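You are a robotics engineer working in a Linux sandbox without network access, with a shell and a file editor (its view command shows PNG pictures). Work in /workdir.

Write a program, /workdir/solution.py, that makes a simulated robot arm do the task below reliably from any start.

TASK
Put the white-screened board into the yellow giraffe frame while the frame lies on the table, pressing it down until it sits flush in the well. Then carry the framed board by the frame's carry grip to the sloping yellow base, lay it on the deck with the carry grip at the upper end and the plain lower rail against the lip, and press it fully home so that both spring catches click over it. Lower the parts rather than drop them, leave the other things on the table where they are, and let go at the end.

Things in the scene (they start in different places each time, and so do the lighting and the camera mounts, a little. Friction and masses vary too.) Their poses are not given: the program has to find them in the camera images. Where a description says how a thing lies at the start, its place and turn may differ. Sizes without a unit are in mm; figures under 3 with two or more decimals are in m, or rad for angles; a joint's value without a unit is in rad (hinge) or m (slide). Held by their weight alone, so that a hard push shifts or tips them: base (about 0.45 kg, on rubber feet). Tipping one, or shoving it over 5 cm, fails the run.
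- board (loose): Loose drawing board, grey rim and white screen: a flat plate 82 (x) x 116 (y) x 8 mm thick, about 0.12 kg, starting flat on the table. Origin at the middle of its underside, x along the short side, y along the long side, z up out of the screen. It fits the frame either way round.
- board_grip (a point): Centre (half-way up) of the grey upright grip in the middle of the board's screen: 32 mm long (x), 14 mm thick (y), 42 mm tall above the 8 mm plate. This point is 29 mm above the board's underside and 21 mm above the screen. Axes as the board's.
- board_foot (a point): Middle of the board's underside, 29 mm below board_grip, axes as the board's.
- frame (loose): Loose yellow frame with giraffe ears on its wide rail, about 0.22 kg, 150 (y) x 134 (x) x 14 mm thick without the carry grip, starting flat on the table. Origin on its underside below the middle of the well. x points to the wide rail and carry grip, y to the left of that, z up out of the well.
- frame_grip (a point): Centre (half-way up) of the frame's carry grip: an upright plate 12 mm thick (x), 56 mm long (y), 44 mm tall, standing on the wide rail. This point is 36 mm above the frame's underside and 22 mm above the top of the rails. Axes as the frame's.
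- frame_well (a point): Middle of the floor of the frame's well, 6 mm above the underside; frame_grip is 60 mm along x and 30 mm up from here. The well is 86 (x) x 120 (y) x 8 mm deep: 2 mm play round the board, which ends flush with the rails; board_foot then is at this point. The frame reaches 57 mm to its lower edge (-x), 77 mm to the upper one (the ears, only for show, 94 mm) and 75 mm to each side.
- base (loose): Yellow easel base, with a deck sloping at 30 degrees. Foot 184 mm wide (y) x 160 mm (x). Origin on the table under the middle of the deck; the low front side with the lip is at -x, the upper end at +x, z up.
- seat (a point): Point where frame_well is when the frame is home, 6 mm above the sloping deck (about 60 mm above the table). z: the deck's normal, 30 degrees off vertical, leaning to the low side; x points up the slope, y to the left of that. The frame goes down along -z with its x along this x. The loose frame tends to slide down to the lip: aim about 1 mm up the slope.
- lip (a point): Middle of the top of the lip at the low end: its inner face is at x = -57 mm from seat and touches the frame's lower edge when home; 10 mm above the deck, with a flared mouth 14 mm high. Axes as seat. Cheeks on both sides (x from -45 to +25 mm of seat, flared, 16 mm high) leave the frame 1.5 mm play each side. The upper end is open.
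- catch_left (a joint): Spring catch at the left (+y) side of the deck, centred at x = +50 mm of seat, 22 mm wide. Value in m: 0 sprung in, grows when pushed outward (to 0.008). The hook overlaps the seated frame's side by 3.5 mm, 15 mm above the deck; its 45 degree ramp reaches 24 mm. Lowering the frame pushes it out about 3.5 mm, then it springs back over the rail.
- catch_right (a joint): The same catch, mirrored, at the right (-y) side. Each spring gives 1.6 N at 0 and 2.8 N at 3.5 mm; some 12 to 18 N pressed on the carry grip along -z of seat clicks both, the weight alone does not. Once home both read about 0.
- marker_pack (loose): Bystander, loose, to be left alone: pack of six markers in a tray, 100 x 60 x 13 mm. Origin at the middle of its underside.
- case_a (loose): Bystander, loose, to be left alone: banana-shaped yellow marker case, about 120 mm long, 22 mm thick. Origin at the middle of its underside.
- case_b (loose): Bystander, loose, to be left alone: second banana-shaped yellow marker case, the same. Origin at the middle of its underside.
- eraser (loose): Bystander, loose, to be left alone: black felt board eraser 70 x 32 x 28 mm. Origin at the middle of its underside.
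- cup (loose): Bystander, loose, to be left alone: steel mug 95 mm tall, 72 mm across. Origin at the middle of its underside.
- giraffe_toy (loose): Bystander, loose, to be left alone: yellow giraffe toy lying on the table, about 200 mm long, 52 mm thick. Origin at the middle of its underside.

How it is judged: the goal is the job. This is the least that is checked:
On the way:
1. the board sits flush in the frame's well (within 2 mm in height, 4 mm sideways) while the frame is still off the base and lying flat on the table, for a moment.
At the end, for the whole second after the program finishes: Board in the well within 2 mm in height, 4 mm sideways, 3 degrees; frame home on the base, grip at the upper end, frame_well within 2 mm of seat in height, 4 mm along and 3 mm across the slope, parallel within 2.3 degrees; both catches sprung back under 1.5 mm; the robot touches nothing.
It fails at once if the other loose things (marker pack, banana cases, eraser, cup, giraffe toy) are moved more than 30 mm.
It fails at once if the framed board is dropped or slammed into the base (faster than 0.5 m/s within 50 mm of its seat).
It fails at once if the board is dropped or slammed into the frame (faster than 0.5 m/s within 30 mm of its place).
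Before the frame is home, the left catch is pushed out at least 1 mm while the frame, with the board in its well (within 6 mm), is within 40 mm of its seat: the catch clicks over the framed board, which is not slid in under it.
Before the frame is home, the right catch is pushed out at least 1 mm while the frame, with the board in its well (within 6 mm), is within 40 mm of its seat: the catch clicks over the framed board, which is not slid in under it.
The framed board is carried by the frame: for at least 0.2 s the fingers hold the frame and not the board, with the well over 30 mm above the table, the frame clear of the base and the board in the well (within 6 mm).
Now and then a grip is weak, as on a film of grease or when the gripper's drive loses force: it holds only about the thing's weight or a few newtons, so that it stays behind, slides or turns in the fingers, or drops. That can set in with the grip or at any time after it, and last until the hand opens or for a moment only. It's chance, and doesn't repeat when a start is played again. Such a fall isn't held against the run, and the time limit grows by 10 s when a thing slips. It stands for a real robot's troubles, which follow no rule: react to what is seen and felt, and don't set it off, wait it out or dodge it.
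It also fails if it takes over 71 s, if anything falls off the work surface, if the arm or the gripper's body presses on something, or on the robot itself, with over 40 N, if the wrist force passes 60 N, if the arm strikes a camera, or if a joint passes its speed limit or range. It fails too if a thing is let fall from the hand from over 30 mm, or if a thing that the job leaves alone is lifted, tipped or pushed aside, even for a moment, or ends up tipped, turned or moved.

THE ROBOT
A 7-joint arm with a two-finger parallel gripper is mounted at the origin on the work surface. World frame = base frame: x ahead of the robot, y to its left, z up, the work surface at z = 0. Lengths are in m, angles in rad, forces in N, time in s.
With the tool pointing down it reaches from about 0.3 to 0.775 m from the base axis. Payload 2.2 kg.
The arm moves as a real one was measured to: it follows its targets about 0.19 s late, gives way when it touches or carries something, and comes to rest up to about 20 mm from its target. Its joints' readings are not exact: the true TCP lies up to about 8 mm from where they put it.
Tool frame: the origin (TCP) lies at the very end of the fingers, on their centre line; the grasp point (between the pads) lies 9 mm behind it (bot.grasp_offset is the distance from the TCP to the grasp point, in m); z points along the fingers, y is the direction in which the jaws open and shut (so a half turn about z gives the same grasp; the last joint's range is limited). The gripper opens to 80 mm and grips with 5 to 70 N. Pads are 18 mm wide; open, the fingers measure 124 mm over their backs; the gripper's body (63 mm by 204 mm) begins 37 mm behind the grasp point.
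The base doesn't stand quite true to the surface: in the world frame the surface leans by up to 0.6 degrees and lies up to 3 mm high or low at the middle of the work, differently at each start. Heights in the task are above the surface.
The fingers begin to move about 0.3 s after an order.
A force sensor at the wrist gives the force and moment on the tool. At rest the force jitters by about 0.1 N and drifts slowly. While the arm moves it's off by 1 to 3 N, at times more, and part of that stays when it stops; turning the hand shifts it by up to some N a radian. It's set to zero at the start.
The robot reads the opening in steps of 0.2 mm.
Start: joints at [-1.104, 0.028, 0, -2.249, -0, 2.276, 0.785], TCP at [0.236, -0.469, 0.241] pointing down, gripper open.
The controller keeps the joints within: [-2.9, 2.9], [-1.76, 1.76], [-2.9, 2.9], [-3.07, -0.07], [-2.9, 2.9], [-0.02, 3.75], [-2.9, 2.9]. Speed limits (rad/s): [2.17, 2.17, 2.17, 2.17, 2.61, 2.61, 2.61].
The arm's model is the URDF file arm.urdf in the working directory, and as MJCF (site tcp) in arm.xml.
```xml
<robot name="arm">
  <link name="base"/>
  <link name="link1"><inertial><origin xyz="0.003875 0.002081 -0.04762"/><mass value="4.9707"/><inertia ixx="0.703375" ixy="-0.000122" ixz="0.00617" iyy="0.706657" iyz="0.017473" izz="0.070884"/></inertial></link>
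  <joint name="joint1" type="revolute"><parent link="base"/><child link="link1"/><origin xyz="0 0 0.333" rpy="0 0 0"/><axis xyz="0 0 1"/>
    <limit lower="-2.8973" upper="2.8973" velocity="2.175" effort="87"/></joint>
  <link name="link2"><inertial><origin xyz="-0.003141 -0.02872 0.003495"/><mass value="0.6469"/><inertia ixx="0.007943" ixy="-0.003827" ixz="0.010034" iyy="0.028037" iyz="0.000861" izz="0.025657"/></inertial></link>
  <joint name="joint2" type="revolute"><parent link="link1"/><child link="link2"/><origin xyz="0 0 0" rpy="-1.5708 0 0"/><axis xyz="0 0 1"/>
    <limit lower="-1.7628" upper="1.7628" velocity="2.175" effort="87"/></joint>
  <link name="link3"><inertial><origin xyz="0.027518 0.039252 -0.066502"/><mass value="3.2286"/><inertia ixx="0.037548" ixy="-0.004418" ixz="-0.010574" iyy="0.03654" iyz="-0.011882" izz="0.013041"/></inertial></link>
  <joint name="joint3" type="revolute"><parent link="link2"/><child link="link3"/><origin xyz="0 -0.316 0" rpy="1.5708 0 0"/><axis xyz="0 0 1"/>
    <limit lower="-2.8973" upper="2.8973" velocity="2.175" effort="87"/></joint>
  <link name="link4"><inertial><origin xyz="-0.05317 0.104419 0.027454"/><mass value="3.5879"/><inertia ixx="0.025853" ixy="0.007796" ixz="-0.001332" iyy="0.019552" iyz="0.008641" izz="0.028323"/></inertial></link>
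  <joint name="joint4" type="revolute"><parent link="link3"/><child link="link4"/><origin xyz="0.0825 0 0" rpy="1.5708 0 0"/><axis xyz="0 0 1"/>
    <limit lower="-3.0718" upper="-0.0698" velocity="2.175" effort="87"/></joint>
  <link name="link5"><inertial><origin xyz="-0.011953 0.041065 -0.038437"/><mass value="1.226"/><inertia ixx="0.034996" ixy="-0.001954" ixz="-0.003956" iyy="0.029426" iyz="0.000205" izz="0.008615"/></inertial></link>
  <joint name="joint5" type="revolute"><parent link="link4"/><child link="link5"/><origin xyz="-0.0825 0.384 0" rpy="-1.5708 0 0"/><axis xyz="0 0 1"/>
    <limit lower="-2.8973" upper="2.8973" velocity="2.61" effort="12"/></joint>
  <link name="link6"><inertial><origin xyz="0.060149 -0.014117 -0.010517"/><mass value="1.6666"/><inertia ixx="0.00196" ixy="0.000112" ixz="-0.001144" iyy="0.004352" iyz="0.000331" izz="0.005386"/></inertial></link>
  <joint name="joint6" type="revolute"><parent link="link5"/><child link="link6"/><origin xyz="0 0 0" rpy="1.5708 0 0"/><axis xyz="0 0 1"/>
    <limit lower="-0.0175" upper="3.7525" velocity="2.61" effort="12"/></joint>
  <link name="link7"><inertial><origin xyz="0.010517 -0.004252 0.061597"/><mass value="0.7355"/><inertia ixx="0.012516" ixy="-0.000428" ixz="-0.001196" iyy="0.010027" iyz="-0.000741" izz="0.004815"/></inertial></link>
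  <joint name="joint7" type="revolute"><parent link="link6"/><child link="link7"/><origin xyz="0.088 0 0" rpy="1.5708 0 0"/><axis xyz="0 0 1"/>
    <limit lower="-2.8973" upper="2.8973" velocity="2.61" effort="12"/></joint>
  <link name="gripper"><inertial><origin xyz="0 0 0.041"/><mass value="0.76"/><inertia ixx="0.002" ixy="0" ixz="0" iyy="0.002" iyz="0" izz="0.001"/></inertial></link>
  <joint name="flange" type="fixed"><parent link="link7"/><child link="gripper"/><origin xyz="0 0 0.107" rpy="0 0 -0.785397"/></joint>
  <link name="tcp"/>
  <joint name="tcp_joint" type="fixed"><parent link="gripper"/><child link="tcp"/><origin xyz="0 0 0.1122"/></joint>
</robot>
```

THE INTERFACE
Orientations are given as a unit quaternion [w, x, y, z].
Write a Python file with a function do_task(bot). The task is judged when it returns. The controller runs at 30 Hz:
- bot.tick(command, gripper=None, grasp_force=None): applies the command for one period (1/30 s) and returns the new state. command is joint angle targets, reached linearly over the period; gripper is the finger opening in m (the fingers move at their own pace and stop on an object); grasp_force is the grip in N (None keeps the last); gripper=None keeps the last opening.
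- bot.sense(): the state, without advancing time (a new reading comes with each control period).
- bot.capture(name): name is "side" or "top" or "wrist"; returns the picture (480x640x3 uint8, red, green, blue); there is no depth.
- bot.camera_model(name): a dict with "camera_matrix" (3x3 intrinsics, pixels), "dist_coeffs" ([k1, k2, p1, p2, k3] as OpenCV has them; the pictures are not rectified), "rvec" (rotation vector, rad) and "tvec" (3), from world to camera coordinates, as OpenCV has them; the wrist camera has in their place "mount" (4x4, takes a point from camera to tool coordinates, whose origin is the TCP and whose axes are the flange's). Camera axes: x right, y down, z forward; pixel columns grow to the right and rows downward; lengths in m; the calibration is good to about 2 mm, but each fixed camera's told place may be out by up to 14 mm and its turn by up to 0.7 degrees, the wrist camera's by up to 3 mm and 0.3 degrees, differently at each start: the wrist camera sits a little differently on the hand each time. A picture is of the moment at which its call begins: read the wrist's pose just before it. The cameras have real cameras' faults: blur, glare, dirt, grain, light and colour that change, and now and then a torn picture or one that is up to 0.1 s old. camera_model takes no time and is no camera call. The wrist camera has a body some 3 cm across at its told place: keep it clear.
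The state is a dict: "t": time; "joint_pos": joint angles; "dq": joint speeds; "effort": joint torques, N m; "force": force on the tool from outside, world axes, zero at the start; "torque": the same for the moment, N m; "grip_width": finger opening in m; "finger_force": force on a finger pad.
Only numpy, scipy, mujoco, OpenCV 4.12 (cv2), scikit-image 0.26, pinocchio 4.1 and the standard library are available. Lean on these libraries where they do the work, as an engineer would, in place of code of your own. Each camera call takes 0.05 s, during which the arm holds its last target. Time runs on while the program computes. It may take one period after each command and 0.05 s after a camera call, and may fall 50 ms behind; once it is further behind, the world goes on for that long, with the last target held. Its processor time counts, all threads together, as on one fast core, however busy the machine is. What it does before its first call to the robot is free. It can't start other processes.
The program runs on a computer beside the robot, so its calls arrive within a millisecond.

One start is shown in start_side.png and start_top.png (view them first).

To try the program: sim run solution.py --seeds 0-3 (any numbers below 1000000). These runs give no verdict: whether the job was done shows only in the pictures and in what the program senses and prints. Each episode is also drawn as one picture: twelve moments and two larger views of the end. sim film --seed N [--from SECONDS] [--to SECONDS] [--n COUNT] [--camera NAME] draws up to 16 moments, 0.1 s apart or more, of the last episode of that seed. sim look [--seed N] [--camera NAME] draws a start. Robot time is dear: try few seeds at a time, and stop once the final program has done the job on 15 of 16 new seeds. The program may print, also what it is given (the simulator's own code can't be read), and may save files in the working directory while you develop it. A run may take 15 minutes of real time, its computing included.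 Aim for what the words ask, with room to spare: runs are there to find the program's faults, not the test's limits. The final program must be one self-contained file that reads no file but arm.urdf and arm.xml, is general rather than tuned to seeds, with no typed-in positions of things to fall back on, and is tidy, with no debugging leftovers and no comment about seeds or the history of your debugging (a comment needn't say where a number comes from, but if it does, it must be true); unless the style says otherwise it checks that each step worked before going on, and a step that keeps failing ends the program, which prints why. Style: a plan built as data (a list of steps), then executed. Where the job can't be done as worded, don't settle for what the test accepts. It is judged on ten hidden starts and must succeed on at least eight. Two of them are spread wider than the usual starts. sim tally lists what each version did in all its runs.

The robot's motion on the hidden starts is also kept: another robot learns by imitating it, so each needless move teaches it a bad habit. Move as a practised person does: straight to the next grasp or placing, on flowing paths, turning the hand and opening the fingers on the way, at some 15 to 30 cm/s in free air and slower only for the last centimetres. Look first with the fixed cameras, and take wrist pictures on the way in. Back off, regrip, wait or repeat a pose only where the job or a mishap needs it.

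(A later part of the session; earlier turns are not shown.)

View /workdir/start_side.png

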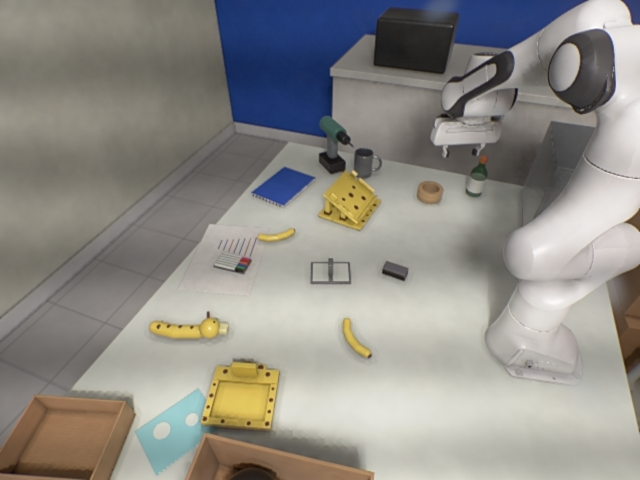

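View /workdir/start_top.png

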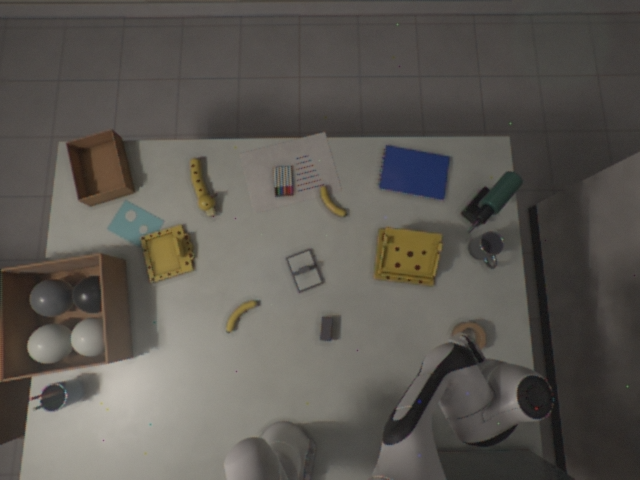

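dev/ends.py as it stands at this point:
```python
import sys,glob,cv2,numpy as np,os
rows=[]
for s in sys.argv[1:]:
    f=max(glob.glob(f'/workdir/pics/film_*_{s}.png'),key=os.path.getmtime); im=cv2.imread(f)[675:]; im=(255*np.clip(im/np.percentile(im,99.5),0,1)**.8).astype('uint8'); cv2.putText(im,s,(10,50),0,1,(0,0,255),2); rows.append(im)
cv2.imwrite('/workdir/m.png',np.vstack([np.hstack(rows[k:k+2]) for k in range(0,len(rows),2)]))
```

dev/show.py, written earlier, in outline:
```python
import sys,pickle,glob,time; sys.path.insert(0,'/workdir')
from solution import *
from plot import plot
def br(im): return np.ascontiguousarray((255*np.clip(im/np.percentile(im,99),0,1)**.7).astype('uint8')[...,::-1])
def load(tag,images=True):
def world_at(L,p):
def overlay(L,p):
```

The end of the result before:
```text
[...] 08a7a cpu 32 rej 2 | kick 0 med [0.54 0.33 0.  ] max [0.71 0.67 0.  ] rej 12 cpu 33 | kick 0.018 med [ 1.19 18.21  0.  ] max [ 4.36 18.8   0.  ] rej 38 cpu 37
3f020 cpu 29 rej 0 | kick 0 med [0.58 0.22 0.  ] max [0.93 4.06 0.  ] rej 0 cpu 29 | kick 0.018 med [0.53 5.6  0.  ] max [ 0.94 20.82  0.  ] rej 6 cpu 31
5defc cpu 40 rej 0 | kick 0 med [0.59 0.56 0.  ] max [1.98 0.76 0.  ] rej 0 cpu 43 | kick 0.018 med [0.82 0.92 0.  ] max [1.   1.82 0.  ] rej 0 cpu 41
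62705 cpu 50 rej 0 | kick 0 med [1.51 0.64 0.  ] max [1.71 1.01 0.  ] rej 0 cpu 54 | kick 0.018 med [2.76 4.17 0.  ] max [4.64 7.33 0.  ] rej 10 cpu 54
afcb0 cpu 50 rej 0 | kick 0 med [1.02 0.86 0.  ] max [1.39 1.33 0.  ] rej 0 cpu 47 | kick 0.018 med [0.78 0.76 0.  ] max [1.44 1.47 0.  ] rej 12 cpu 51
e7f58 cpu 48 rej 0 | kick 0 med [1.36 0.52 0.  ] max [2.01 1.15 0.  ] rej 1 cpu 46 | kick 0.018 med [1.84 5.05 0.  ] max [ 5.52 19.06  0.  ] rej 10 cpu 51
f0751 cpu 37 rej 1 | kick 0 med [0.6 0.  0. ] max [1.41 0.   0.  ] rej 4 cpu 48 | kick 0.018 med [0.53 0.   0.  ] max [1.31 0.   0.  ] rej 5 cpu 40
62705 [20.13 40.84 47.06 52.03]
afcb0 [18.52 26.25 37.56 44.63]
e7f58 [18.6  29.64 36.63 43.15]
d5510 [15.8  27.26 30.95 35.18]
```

```bash
cd /workdir && awk 'length>110' solution.py; sim run solution.py --seeds 108-111 | grep -v drawn; sim tally | grep "as it stands"; python dev/ends.py 108 109 110 111
```

View /workdir/m.png

```text
seed 108: ran (19.94 s, 0.69 s of it while the program computed)
  peaks (forces smoothed over 0.04 s; joint_speed as a share of its limit): {'wrist_N': 21.53, 'joint_speed': 0.71}
  printed:
    Done after 18.6 s
    The board is seen [-1.5  0.8  0.8] mm and 0.6 degrees from its place
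    The frame is seen [-0.2  0.9 -1.2] mm and 0.7 degrees from its place
seed 109: ran (19.57 s, 0.64 s of it while the program computed)
  peaks (forces smoothed over 0.04 s; joint_speed as a share of its limit): {'wrist_N': 21.99, 'joint_speed': 0.73}
  printed:
    Done after 18.3 s
    The board is seen [-1.8 -0.   0.3] mm and 0.1 degrees from its place
    The frame is seen [-0.2  0.3 -0.3] mm and 0.4 degrees from its place
seed 110: ran (21.73 s, 0.72 s of it while the program computed)
  peaks (forces smoothed over 0.04 s; joint_speed as a share of its limit): {'wrist_N': 16.2, 'joint_speed': 0.73}
  printed:
    4.0 s, 'carry the board to the frame': the grip on the board went weak
    6.0 s, 'carry the board to the frame': the grip on the board went weak
    Done after 20.4 s
    The board is seen [-2.   0.5 -0. ] mm and 0.0 degrees from its place
    The frame is seen [-0.2 -0.4 -0.4] mm and 0.4 degrees from its place
seed 111: ran (19.55 s, 0.62 s of it while the program computed)
  peaks (forces smoothed over 0.04 s; joint_speed as a share of its limit): {'wrist_N': 19.95, 'joint_speed': 0.75}
  printed:
    Done after 18.2 s
    The board is seen [ 2.1  1.9 -0.1] mm and 0.3 degrees from its place
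    The frame is seen [-0.4  0.4 -0.8] mm and 0.6 degrees from its place
4 run
version 16, solution.py as it stands: 4 runs, on seeds 108-111; peak wrist force 22 N, highest fall 0 mm, largest shift of a thing to be left alone 0 mm
```

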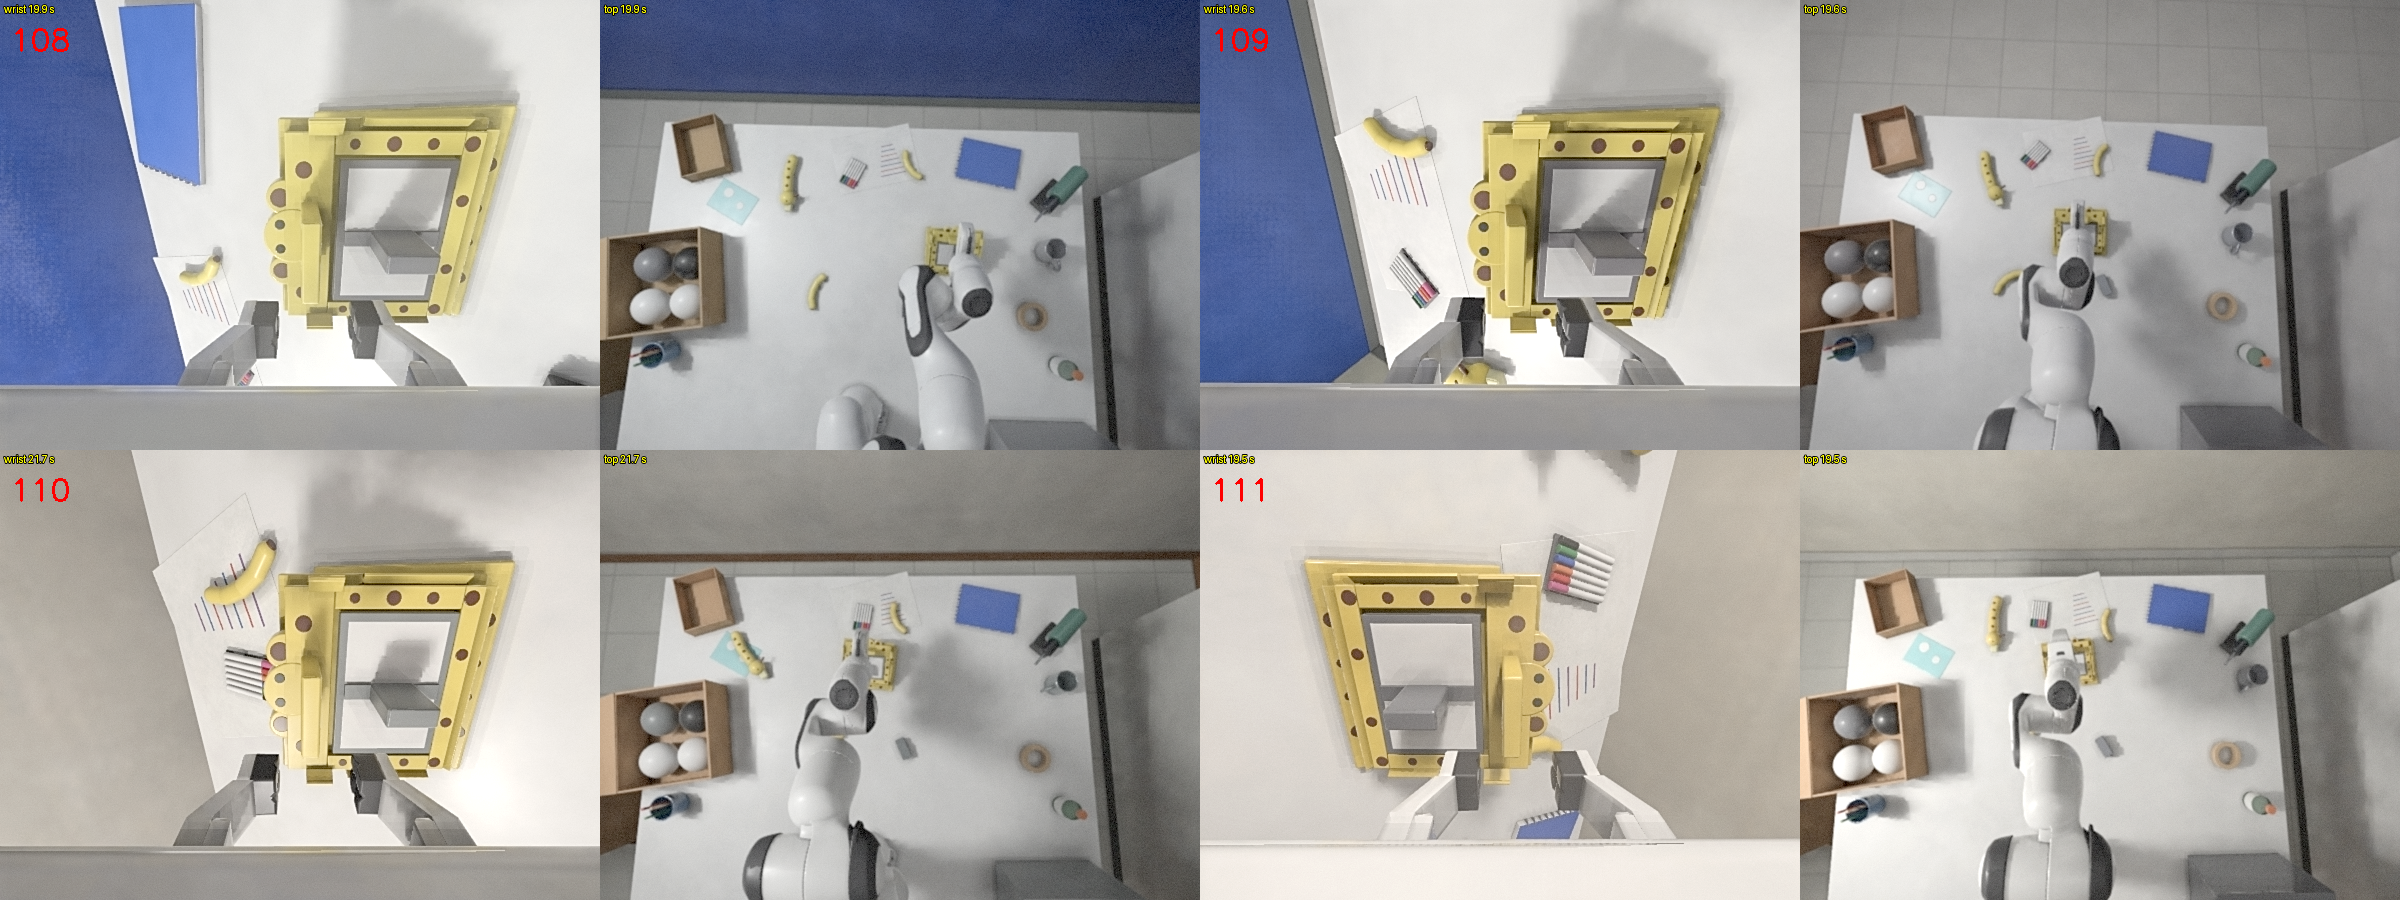

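```bash
cd /workdir && cat > dev/t_click.py <<'E'
from show import *
for tag in sys.argv[1:]:
    L=load(tag,False); B=[p for p in L['pics'] if 'poses' in p][-1]['poses']['base']; n=(B@SEAT)[:3,2]
    T=L['ticks']; i=max(k for k,x in enumerate(T) if x['force']@n>12); z0=kin.forward(T[i]['joint_pos'])[0][:3,3]@n
    print(tag,' '.join(f"{(kin.forward(x['joint_pos'])[0][:3,3]@n-z0)*1e3:.0f}:{x['force']@n:.0f}" for x in T[i-36:i+1:2]))
E
cd dev; python t_click.py d5510 0637d 08a7a 3f020 5defc 62705 afcb0 e7f58 f0751; cd ..; python -c "
import cv2,glob,numpy as np,os
r=[]
for s in (108,109,110,111):
    im=cv2.imread(max(glob.glob(f'pics/film_*_{s}.png'),key=os.path.getmtime))[675:,:600]; im=(255*np.clip(im/np.percentile(im,99.5),0,1)).astype('uint8')
    r.append(np.vstack([cv2.resize(im[y:y+70,255:375],None,fx=4,fy=4,interpolation=cv2.INTER_CUBIC) for y in (100,280)]))
cv2.imwrite('m.png',np.hstack(r))"
```

View /workdir/m.png

```text
d5510 31:-3 28:-2 22:2 20:6 19:1 16:9 13:-0 9:1 3:0 1:1 0:15 0:14 0:14 -0:19 -0:22 -0:21 -0:22 -0:22 0:15
0637d 37:-4 34:-3 31:-2 28:-3 22:0 20:4 19:-0 14:-3 11:-2 7:-1 1:2 0:7 0:13 0:18 -0:17 -0:17 -0:23 -0:22 0:15
08a7a 36:-3 32:-2 29:-2 26:-2 21:3 20:6 19:4 16:9 13:-0 9:0 1:6 0:12 0:12 -0:22 -0:22 -0:22 -0:22 -0:19 0:13
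3f020 36:-3 31:-2 28:-2 25:-4 20:3 19:-0 17:6 12:-2 9:-0 6:-1 1:1 0:9 0:10 -0:19 -0:19 -0:26 -0:25 -0:24 0:13
5defc 20:7 20:7 19:14 15:1 10:0 1:48 0:16 -0:13 0:13 0:13 0:12 -0:14 -0:14 -0:18 -0:21 -0:22 -0:23 -0:20 0:14
62705 13:3 14:5 12:-1 10:-2 8:3 4:7 2:7 0:18 -0:19 -0:18 -0:18 -0:17 -0:17 -0:19 -0:21 -0:21 -0:23 -0:22 0:15
afcb0 38:-3 35:-3 30:-2 27:-2 24:-2 21:5 20:4 20:6 16:-2 11:2 6:0 0:16 -0:17 -0:20 -0:21 -0:20 -0:21 -0:19 0:14
e7f58 17:1 17:1 16:1 16:2 15:3 16:6 16:6 16:8 11:1 7:-0 4:-0 0:14 0:14 -0:22 -0:23 -0:23 -0:23 -0:23 0:15
f0751 36:-3 34:-3 29:-3 25:-4 22:0 20:4 18:5 15:8 9:-0 5:-0 1:4 0:7 0:15 0:17 -0:18 -0:18 -0:19 -0:19 0:14
```

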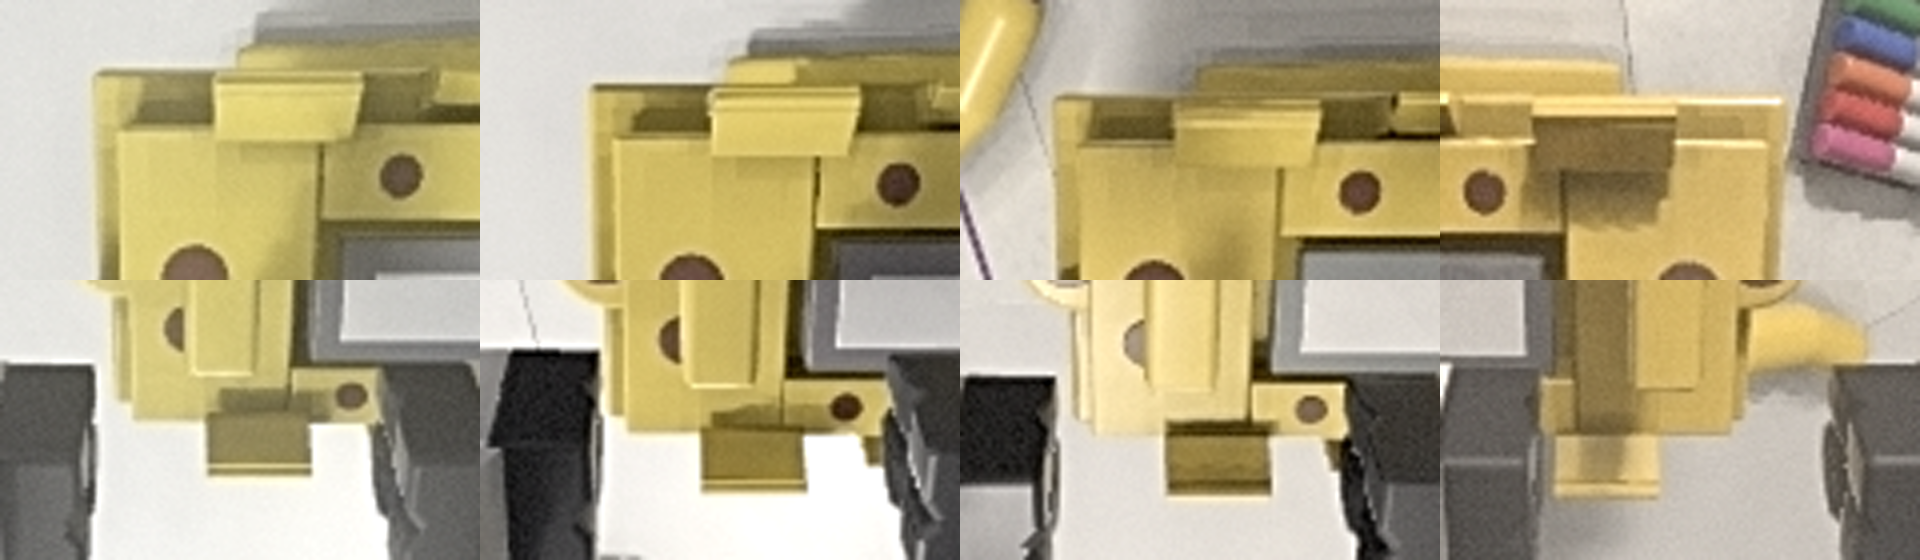

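```bash
cd /workdir && sim run solution.py --seeds 112-115 | grep -v drawn; sim tally | grep "as it stands"; python dev/ends.py 112 113 114 115
```

View /workdir/m.png

```text
seed 112: ran (21.37 s, 0.8 s of it while the program computed)
  peaks (forces smoothed over 0.04 s; joint_speed as a share of its limit): {'wrist_N': 21.5, 'joint_speed': 0.76}
  printed:
    Done after 20.1 s
    The board is seen [1.8 0.8 0.3] mm and 0.4 degrees from its place
    The frame is seen [ 0.   0.7 -0.7] mm and 0.5 degrees from its place
seed 113: ran (19.0 s, 0.55 s of it while the program computed)
  peaks (forces smoothed over 0.04 s; joint_speed as a share of its limit): {'wrist_N': 23.03, 'joint_speed': 0.77}
  printed:
    Done after 17.7 s
    The board is seen [1.8 1.9 0.4] mm and 0.4 degrees from its place
    The frame is seen [ 0.  -0.9 -1.1] mm and 0.7 degrees from its place
seed 114: ran (22.55 s, 0.67 s of it while the program computed)
  peaks (forces smoothed over 0.04 s; joint_speed as a share of its limit): {'wrist_N': 24.29, 'joint_speed': 0.73}
  printed:
    4.6 s, 'carry the board to the frame': the grip on the board went weak
    7.0 s, 'carry the board to the frame': the grip on the board went weak
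    Done after 21.2 s
    The board is seen [1.5 0.7 0.8] mm and 0.6 degrees from its place
    The frame is seen [-0.1  0.8 -1.1] mm and 0.5 degrees from its place
seed 115: ran (18.52 s, 0.44 s of it while the program computed)
  peaks (forces smoothed over 0.04 s; joint_speed as a share of its limit): {'wrist_N': 23.22, 'joint_speed': 0.73}
  printed:
    Done after 17.2 s
    The board is seen [2.  1.6 0.2] mm and 0.2 degrees from its place
    The frame is seen [-0.2 -1.6 -0.6] mm and 0.7 degrees from its place
4 run
version 16, solution.py as it stands: 8 runs, on seeds 108-115; peak wrist force 24 N, highest fall 2 mm, largest shift of a thing to be left alone 0 mm
```

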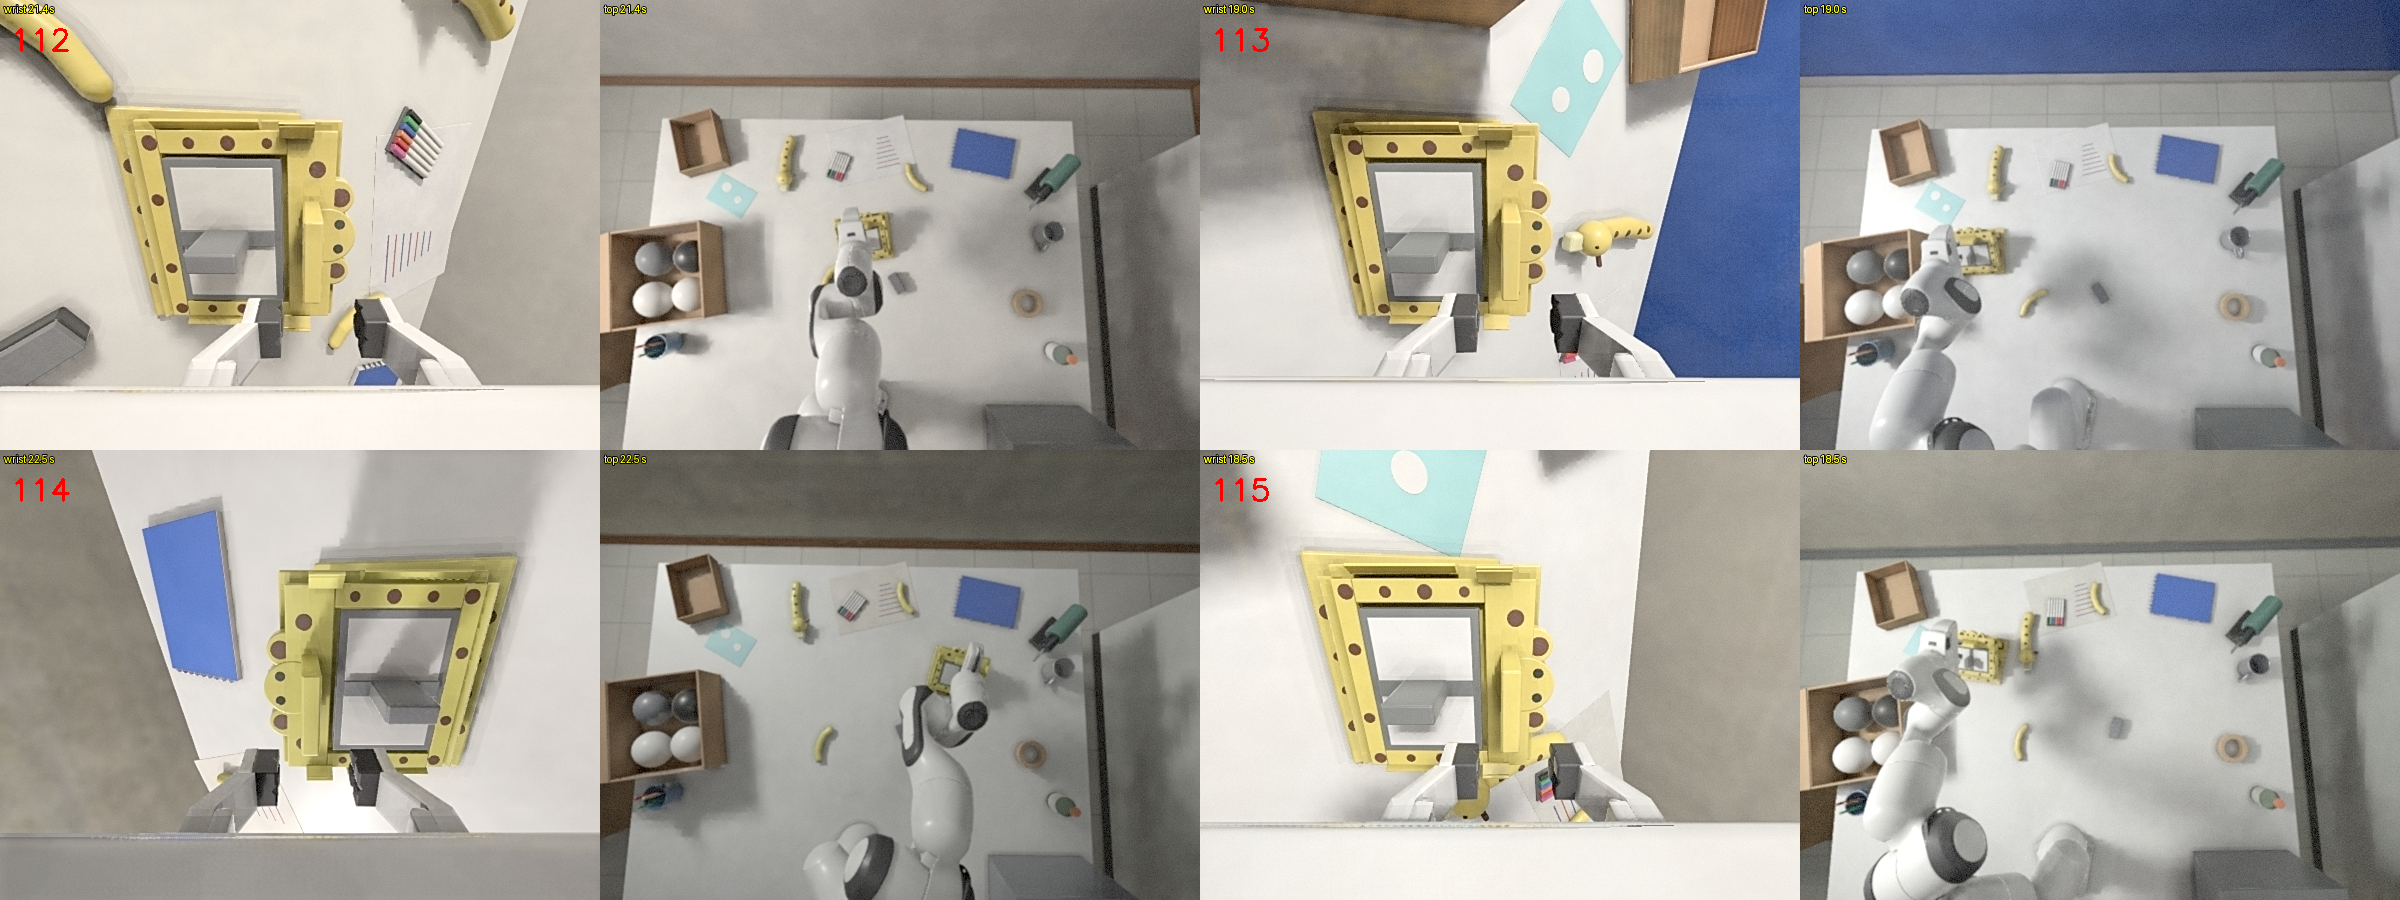

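```bash
cd /workdir && sim run solution.py --seeds 116-119 | grep -v drawn; sim tally | grep "as it stands"; python dev/ends.py 116 117 118 119
```

View /workdir/m.png

```text
seed 116: ran (17.35 s, 0.48 s of it while the program computed)
  peaks (forces smoothed over 0.04 s; joint_speed as a share of its limit): {'wrist_N': 20.27, 'joint_speed': 0.74}
  printed:
    Done after 16.1 s
    The board is seen [ 1.9  1.  -0. ] mm and 0.2 degrees from its place
    The frame is seen [-0.2 -1.6  0.1] mm and 0.4 degrees from its place
seed 117: ran (19.7 s, 0.62 s of it while the program computed)
  peaks (forces smoothed over 0.04 s; joint_speed as a share of its limit): {'wrist_N': 24.53, 'joint_speed': 0.78}
  printed:
    Done after 18.4 s
    The board is seen [ 1.7 -0.4  0.4] mm and 0.3 degrees from its place
    The frame is seen [-0.2  0.7 -0.5] mm and 0.3 degrees from its place
seed 118: ran (23.03 s, 0.63 s of it while the program computed)
  peaks (forces smoothed over 0.04 s; joint_speed as a share of its limit): {'wrist_N': 24.79, 'joint_speed': 0.76}
  printed:
    5.5 s, 'carry the board to the frame': the grip on the board went weak
    Done after 21.7 s
    The board is seen [ 1.5 -2.1  0.7] mm and 0.6 degrees from its place
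    The frame is seen [-0.1  1.3 -1.1] mm and 0.5 degrees from its place
seed 119: ran (21.35 s, 0.62 s of it while the program computed)
  peaks (forces smoothed over 0.04 s; joint_speed as a share of its limit): {'wrist_N': 19.77, 'joint_speed': 0.78}
  printed:
    Done after 20.1 s
    The board is seen [ 2.   1.9 -0.1] mm and 0.1 degrees from its place
    The frame is seen [-0.3  0.1 -0.6] mm and 0.5 degrees from its place
4 run
version 16, solution.py as it stands: 12 runs, on seeds 108-119; peak wrist force 25 N, highest fall 2 mm, largest shift of a thing to be left alone 0 mm
```

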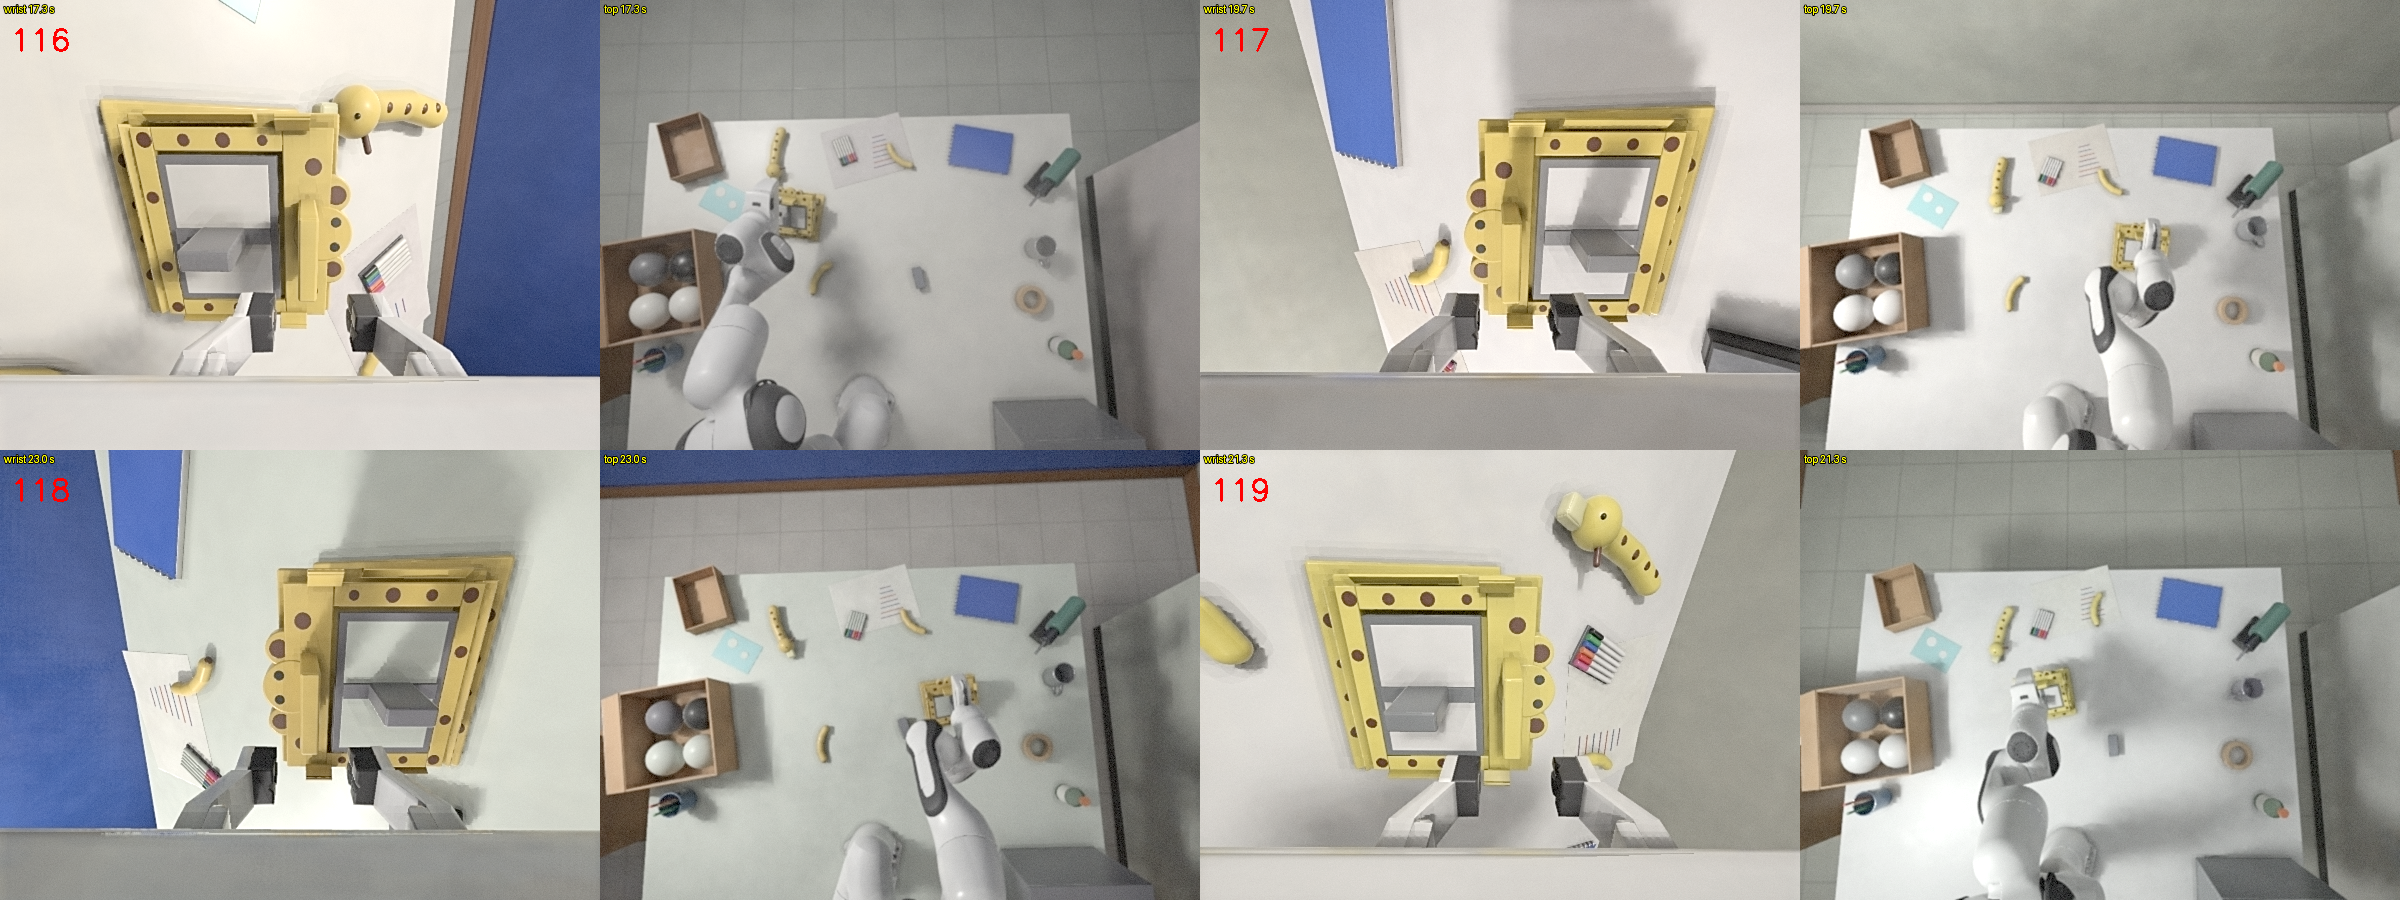

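```bash
cd /workdir && sim run solution.py --seeds 120-123 | grep -v drawn; sim tally; python dev/ends.py 120 121 122 123
```

View /workdir/m.png

```text
seed 120: ran (19.75 s, 0.6 s of it while the program computed)
  peaks (forces smoothed over 0.04 s; joint_speed as a share of its limit): {'wrist_N': 25.53, 'joint_speed': 0.74}
  printed:
    Done after 18.4 s
    The board is seen [ 1.6 -1.9  0.5] mm and 0.3 degrees from its place
    The frame is seen [-0.2  1.1 -0.7] mm and 0.6 degrees from its place
seed 121: ran (22.79 s, 0.69 s of it while the program computed)
  peaks (forces smoothed over 0.04 s; joint_speed as a share of its limit): {'wrist_N': 19.78, 'joint_speed': 0.77}
  printed:
    12.3 s, 'carry the frame to the base': the grip on the frame went weak
    Done after 21.5 s
    The board is seen [ 1.6 -2.   0.6] mm and 0.5 degrees from its place
    The frame is seen [-0.2  1.1 -0.3] mm and 0.5 degrees from its place
seed 122: ran (17.1 s, 0.7 s of it while the program computed)
  peaks (forces smoothed over 0.04 s; joint_speed as a share of its limit): {'wrist_N': 21.99, 'joint_speed': 0.73}
  printed:
    Done after 15.8 s
    The board is seen [-1.7 -0.3  0.4] mm and 0.3 degrees from its place
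    The frame is seen [-0.3  0.1 -0.7] mm and 0.6 degrees from its place
seed 123: ran (17.42 s, 0.68 s of it while the program computed)
  peaks (forces smoothed over 0.04 s; joint_speed as a share of its limit): {'wrist_N': 23.69, 'joint_speed': 0.73}
  printed:
    Done after 16.1 s
    The board is seen [1.8 0.3 0.2] mm and 0.3 degrees from its place
    The frame is seen [-0.3  1.1 -0.7] mm and 0.5 degrees from its place
4 run
versions 1-4: 14 runs
version 5, dev_run.py: 3 runs, on seeds 1-3; peak wrist force 9 N, highest fall 1 mm, largest shift of a thing to be left alone 0 mm
version 6, dev_run.py: 3 runs, on seeds 1-3; peak wrist force 23 N, highest fall 0 mm, largest shift of a thing to be left alone 0 mm
version 7, dev_run.py: 2 runs, on seeds 3-4; peak wrist force 22 N, highest fall 0 mm, largest shift of a thing to be left alone 0 mm
version 8, dev_run.py: 4 runs, on seeds 3-6; peak wrist force 32 N, highest fall 1 mm, largest shift of a thing to be left alone 0 mm
version 9, dev_run.py: 4 runs, on seeds 4,6-8; peak wrist force 25 N, highest fall 0 mm, largest shift of a thing to be left alone 0 mm
version 10, dev_run.py: 4 runs, on seeds 1-2,5,8; peak wrist force 25 N, highest fall 27 mm, largest shift of a thing to be left alone 18 mm
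version 11, dev_run.py: 4 runs, on seeds 3-5,8; peak wrist force 25 N, highest fall 10 mm, largest shift of a thing to be left alone 0 mm
version 12, dev_run.py: 3 runs, on seeds 3,5-6; peak wrist force 24 N, highest fall 83 mm, largest shift of a thing to be left alone 0 mm
version 13, solution.py: 8 runs, on seeds 100-107; peak wrist force 28 N, highest fall 1 mm, largest shift of a thing to be left alone 1 mm
version 14, dev/idle.py: 4 runs, on seeds 100-103; peak wrist force 0 N, highest fall 0 mm, largest shift of a thing to be left alone 0 mm
version 15, dev_one.py: 1 runs, on seeds 106; peak wrist force 22 N, highest fall 0 mm, largest shift of a thing to be left alone 0 mm
version 16, solution.py as it stands: 16 runs, on seeds 108-123; peak wrist force 26 N, highest fall 2 mm, largest shift of a thing to be left alone 0 mm
```

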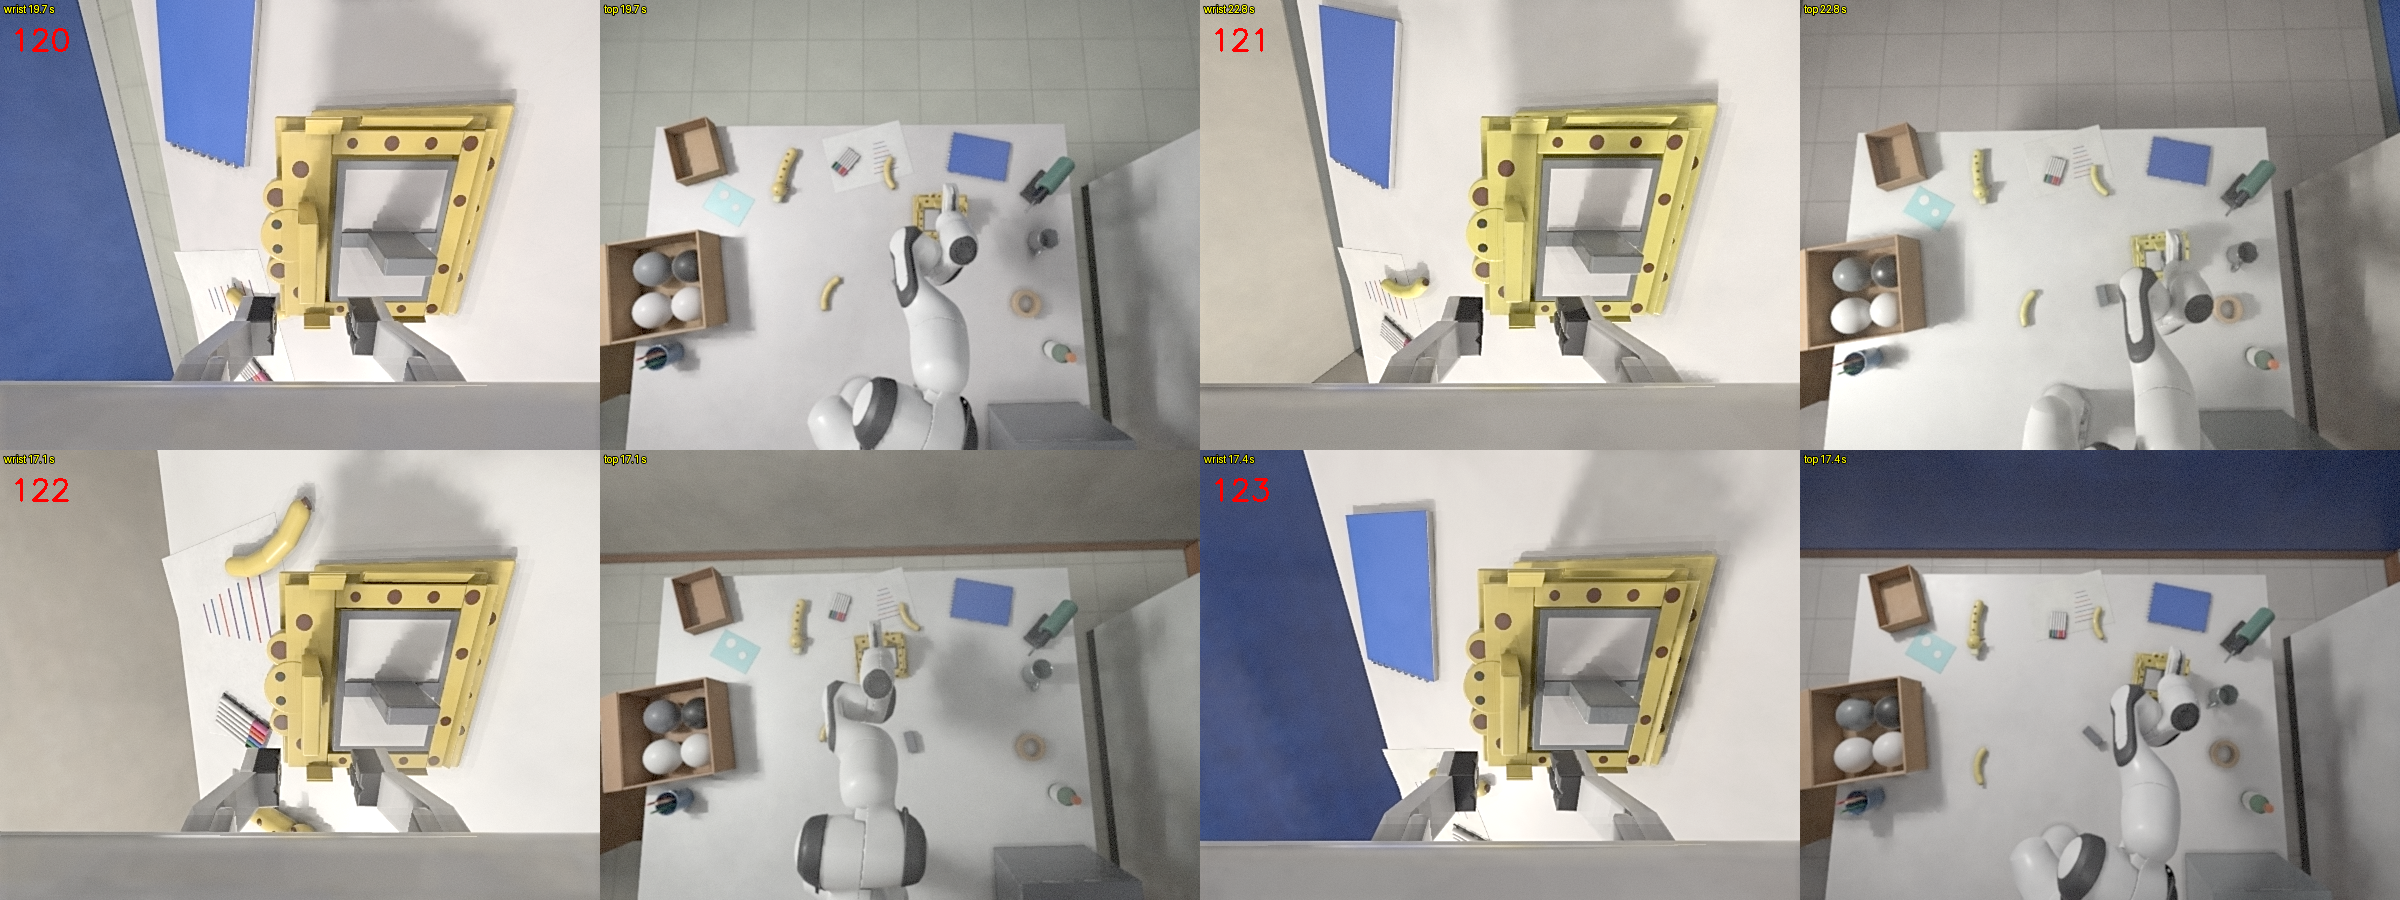

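```bash
cd /workdir && grep -n -i -E "seed|# DEV|debug|open\(|pickle|/workdir" solution.py; grep -n "print(" solution.py; grep -n "^import\|^from" solution.py; wc -l solution.py; sim tally | tail -1
```

```text
1353:            print(f"{job.arm.time:.1f} s, '{step.name}': {mishap}")
1358:                print(f"Stopping: {stuck}")
1361:                print(f"Stopping: '{step.name}' failed {TRIES} times")
1364:    print(f"Done after {job.arm.time:.1f} s")
1367:        print(f"The {part.name} is seen {np.round(off[:3] / MM, 1)} mm and "
8:import itertools
9:import os
10:from dataclasses import dataclass
11:from typing import NamedTuple
13:import cv2
14:import mujoco
15:import numpy as np
16:from scipy.spatial.transform import Rotation
1368 solution.py
version 16, solution.py as it stands: 16 runs, on seeds 108-123; peak wrist force 26 N, highest fall 2 mm, largest shift of a thing to be left alone 0 mm
```

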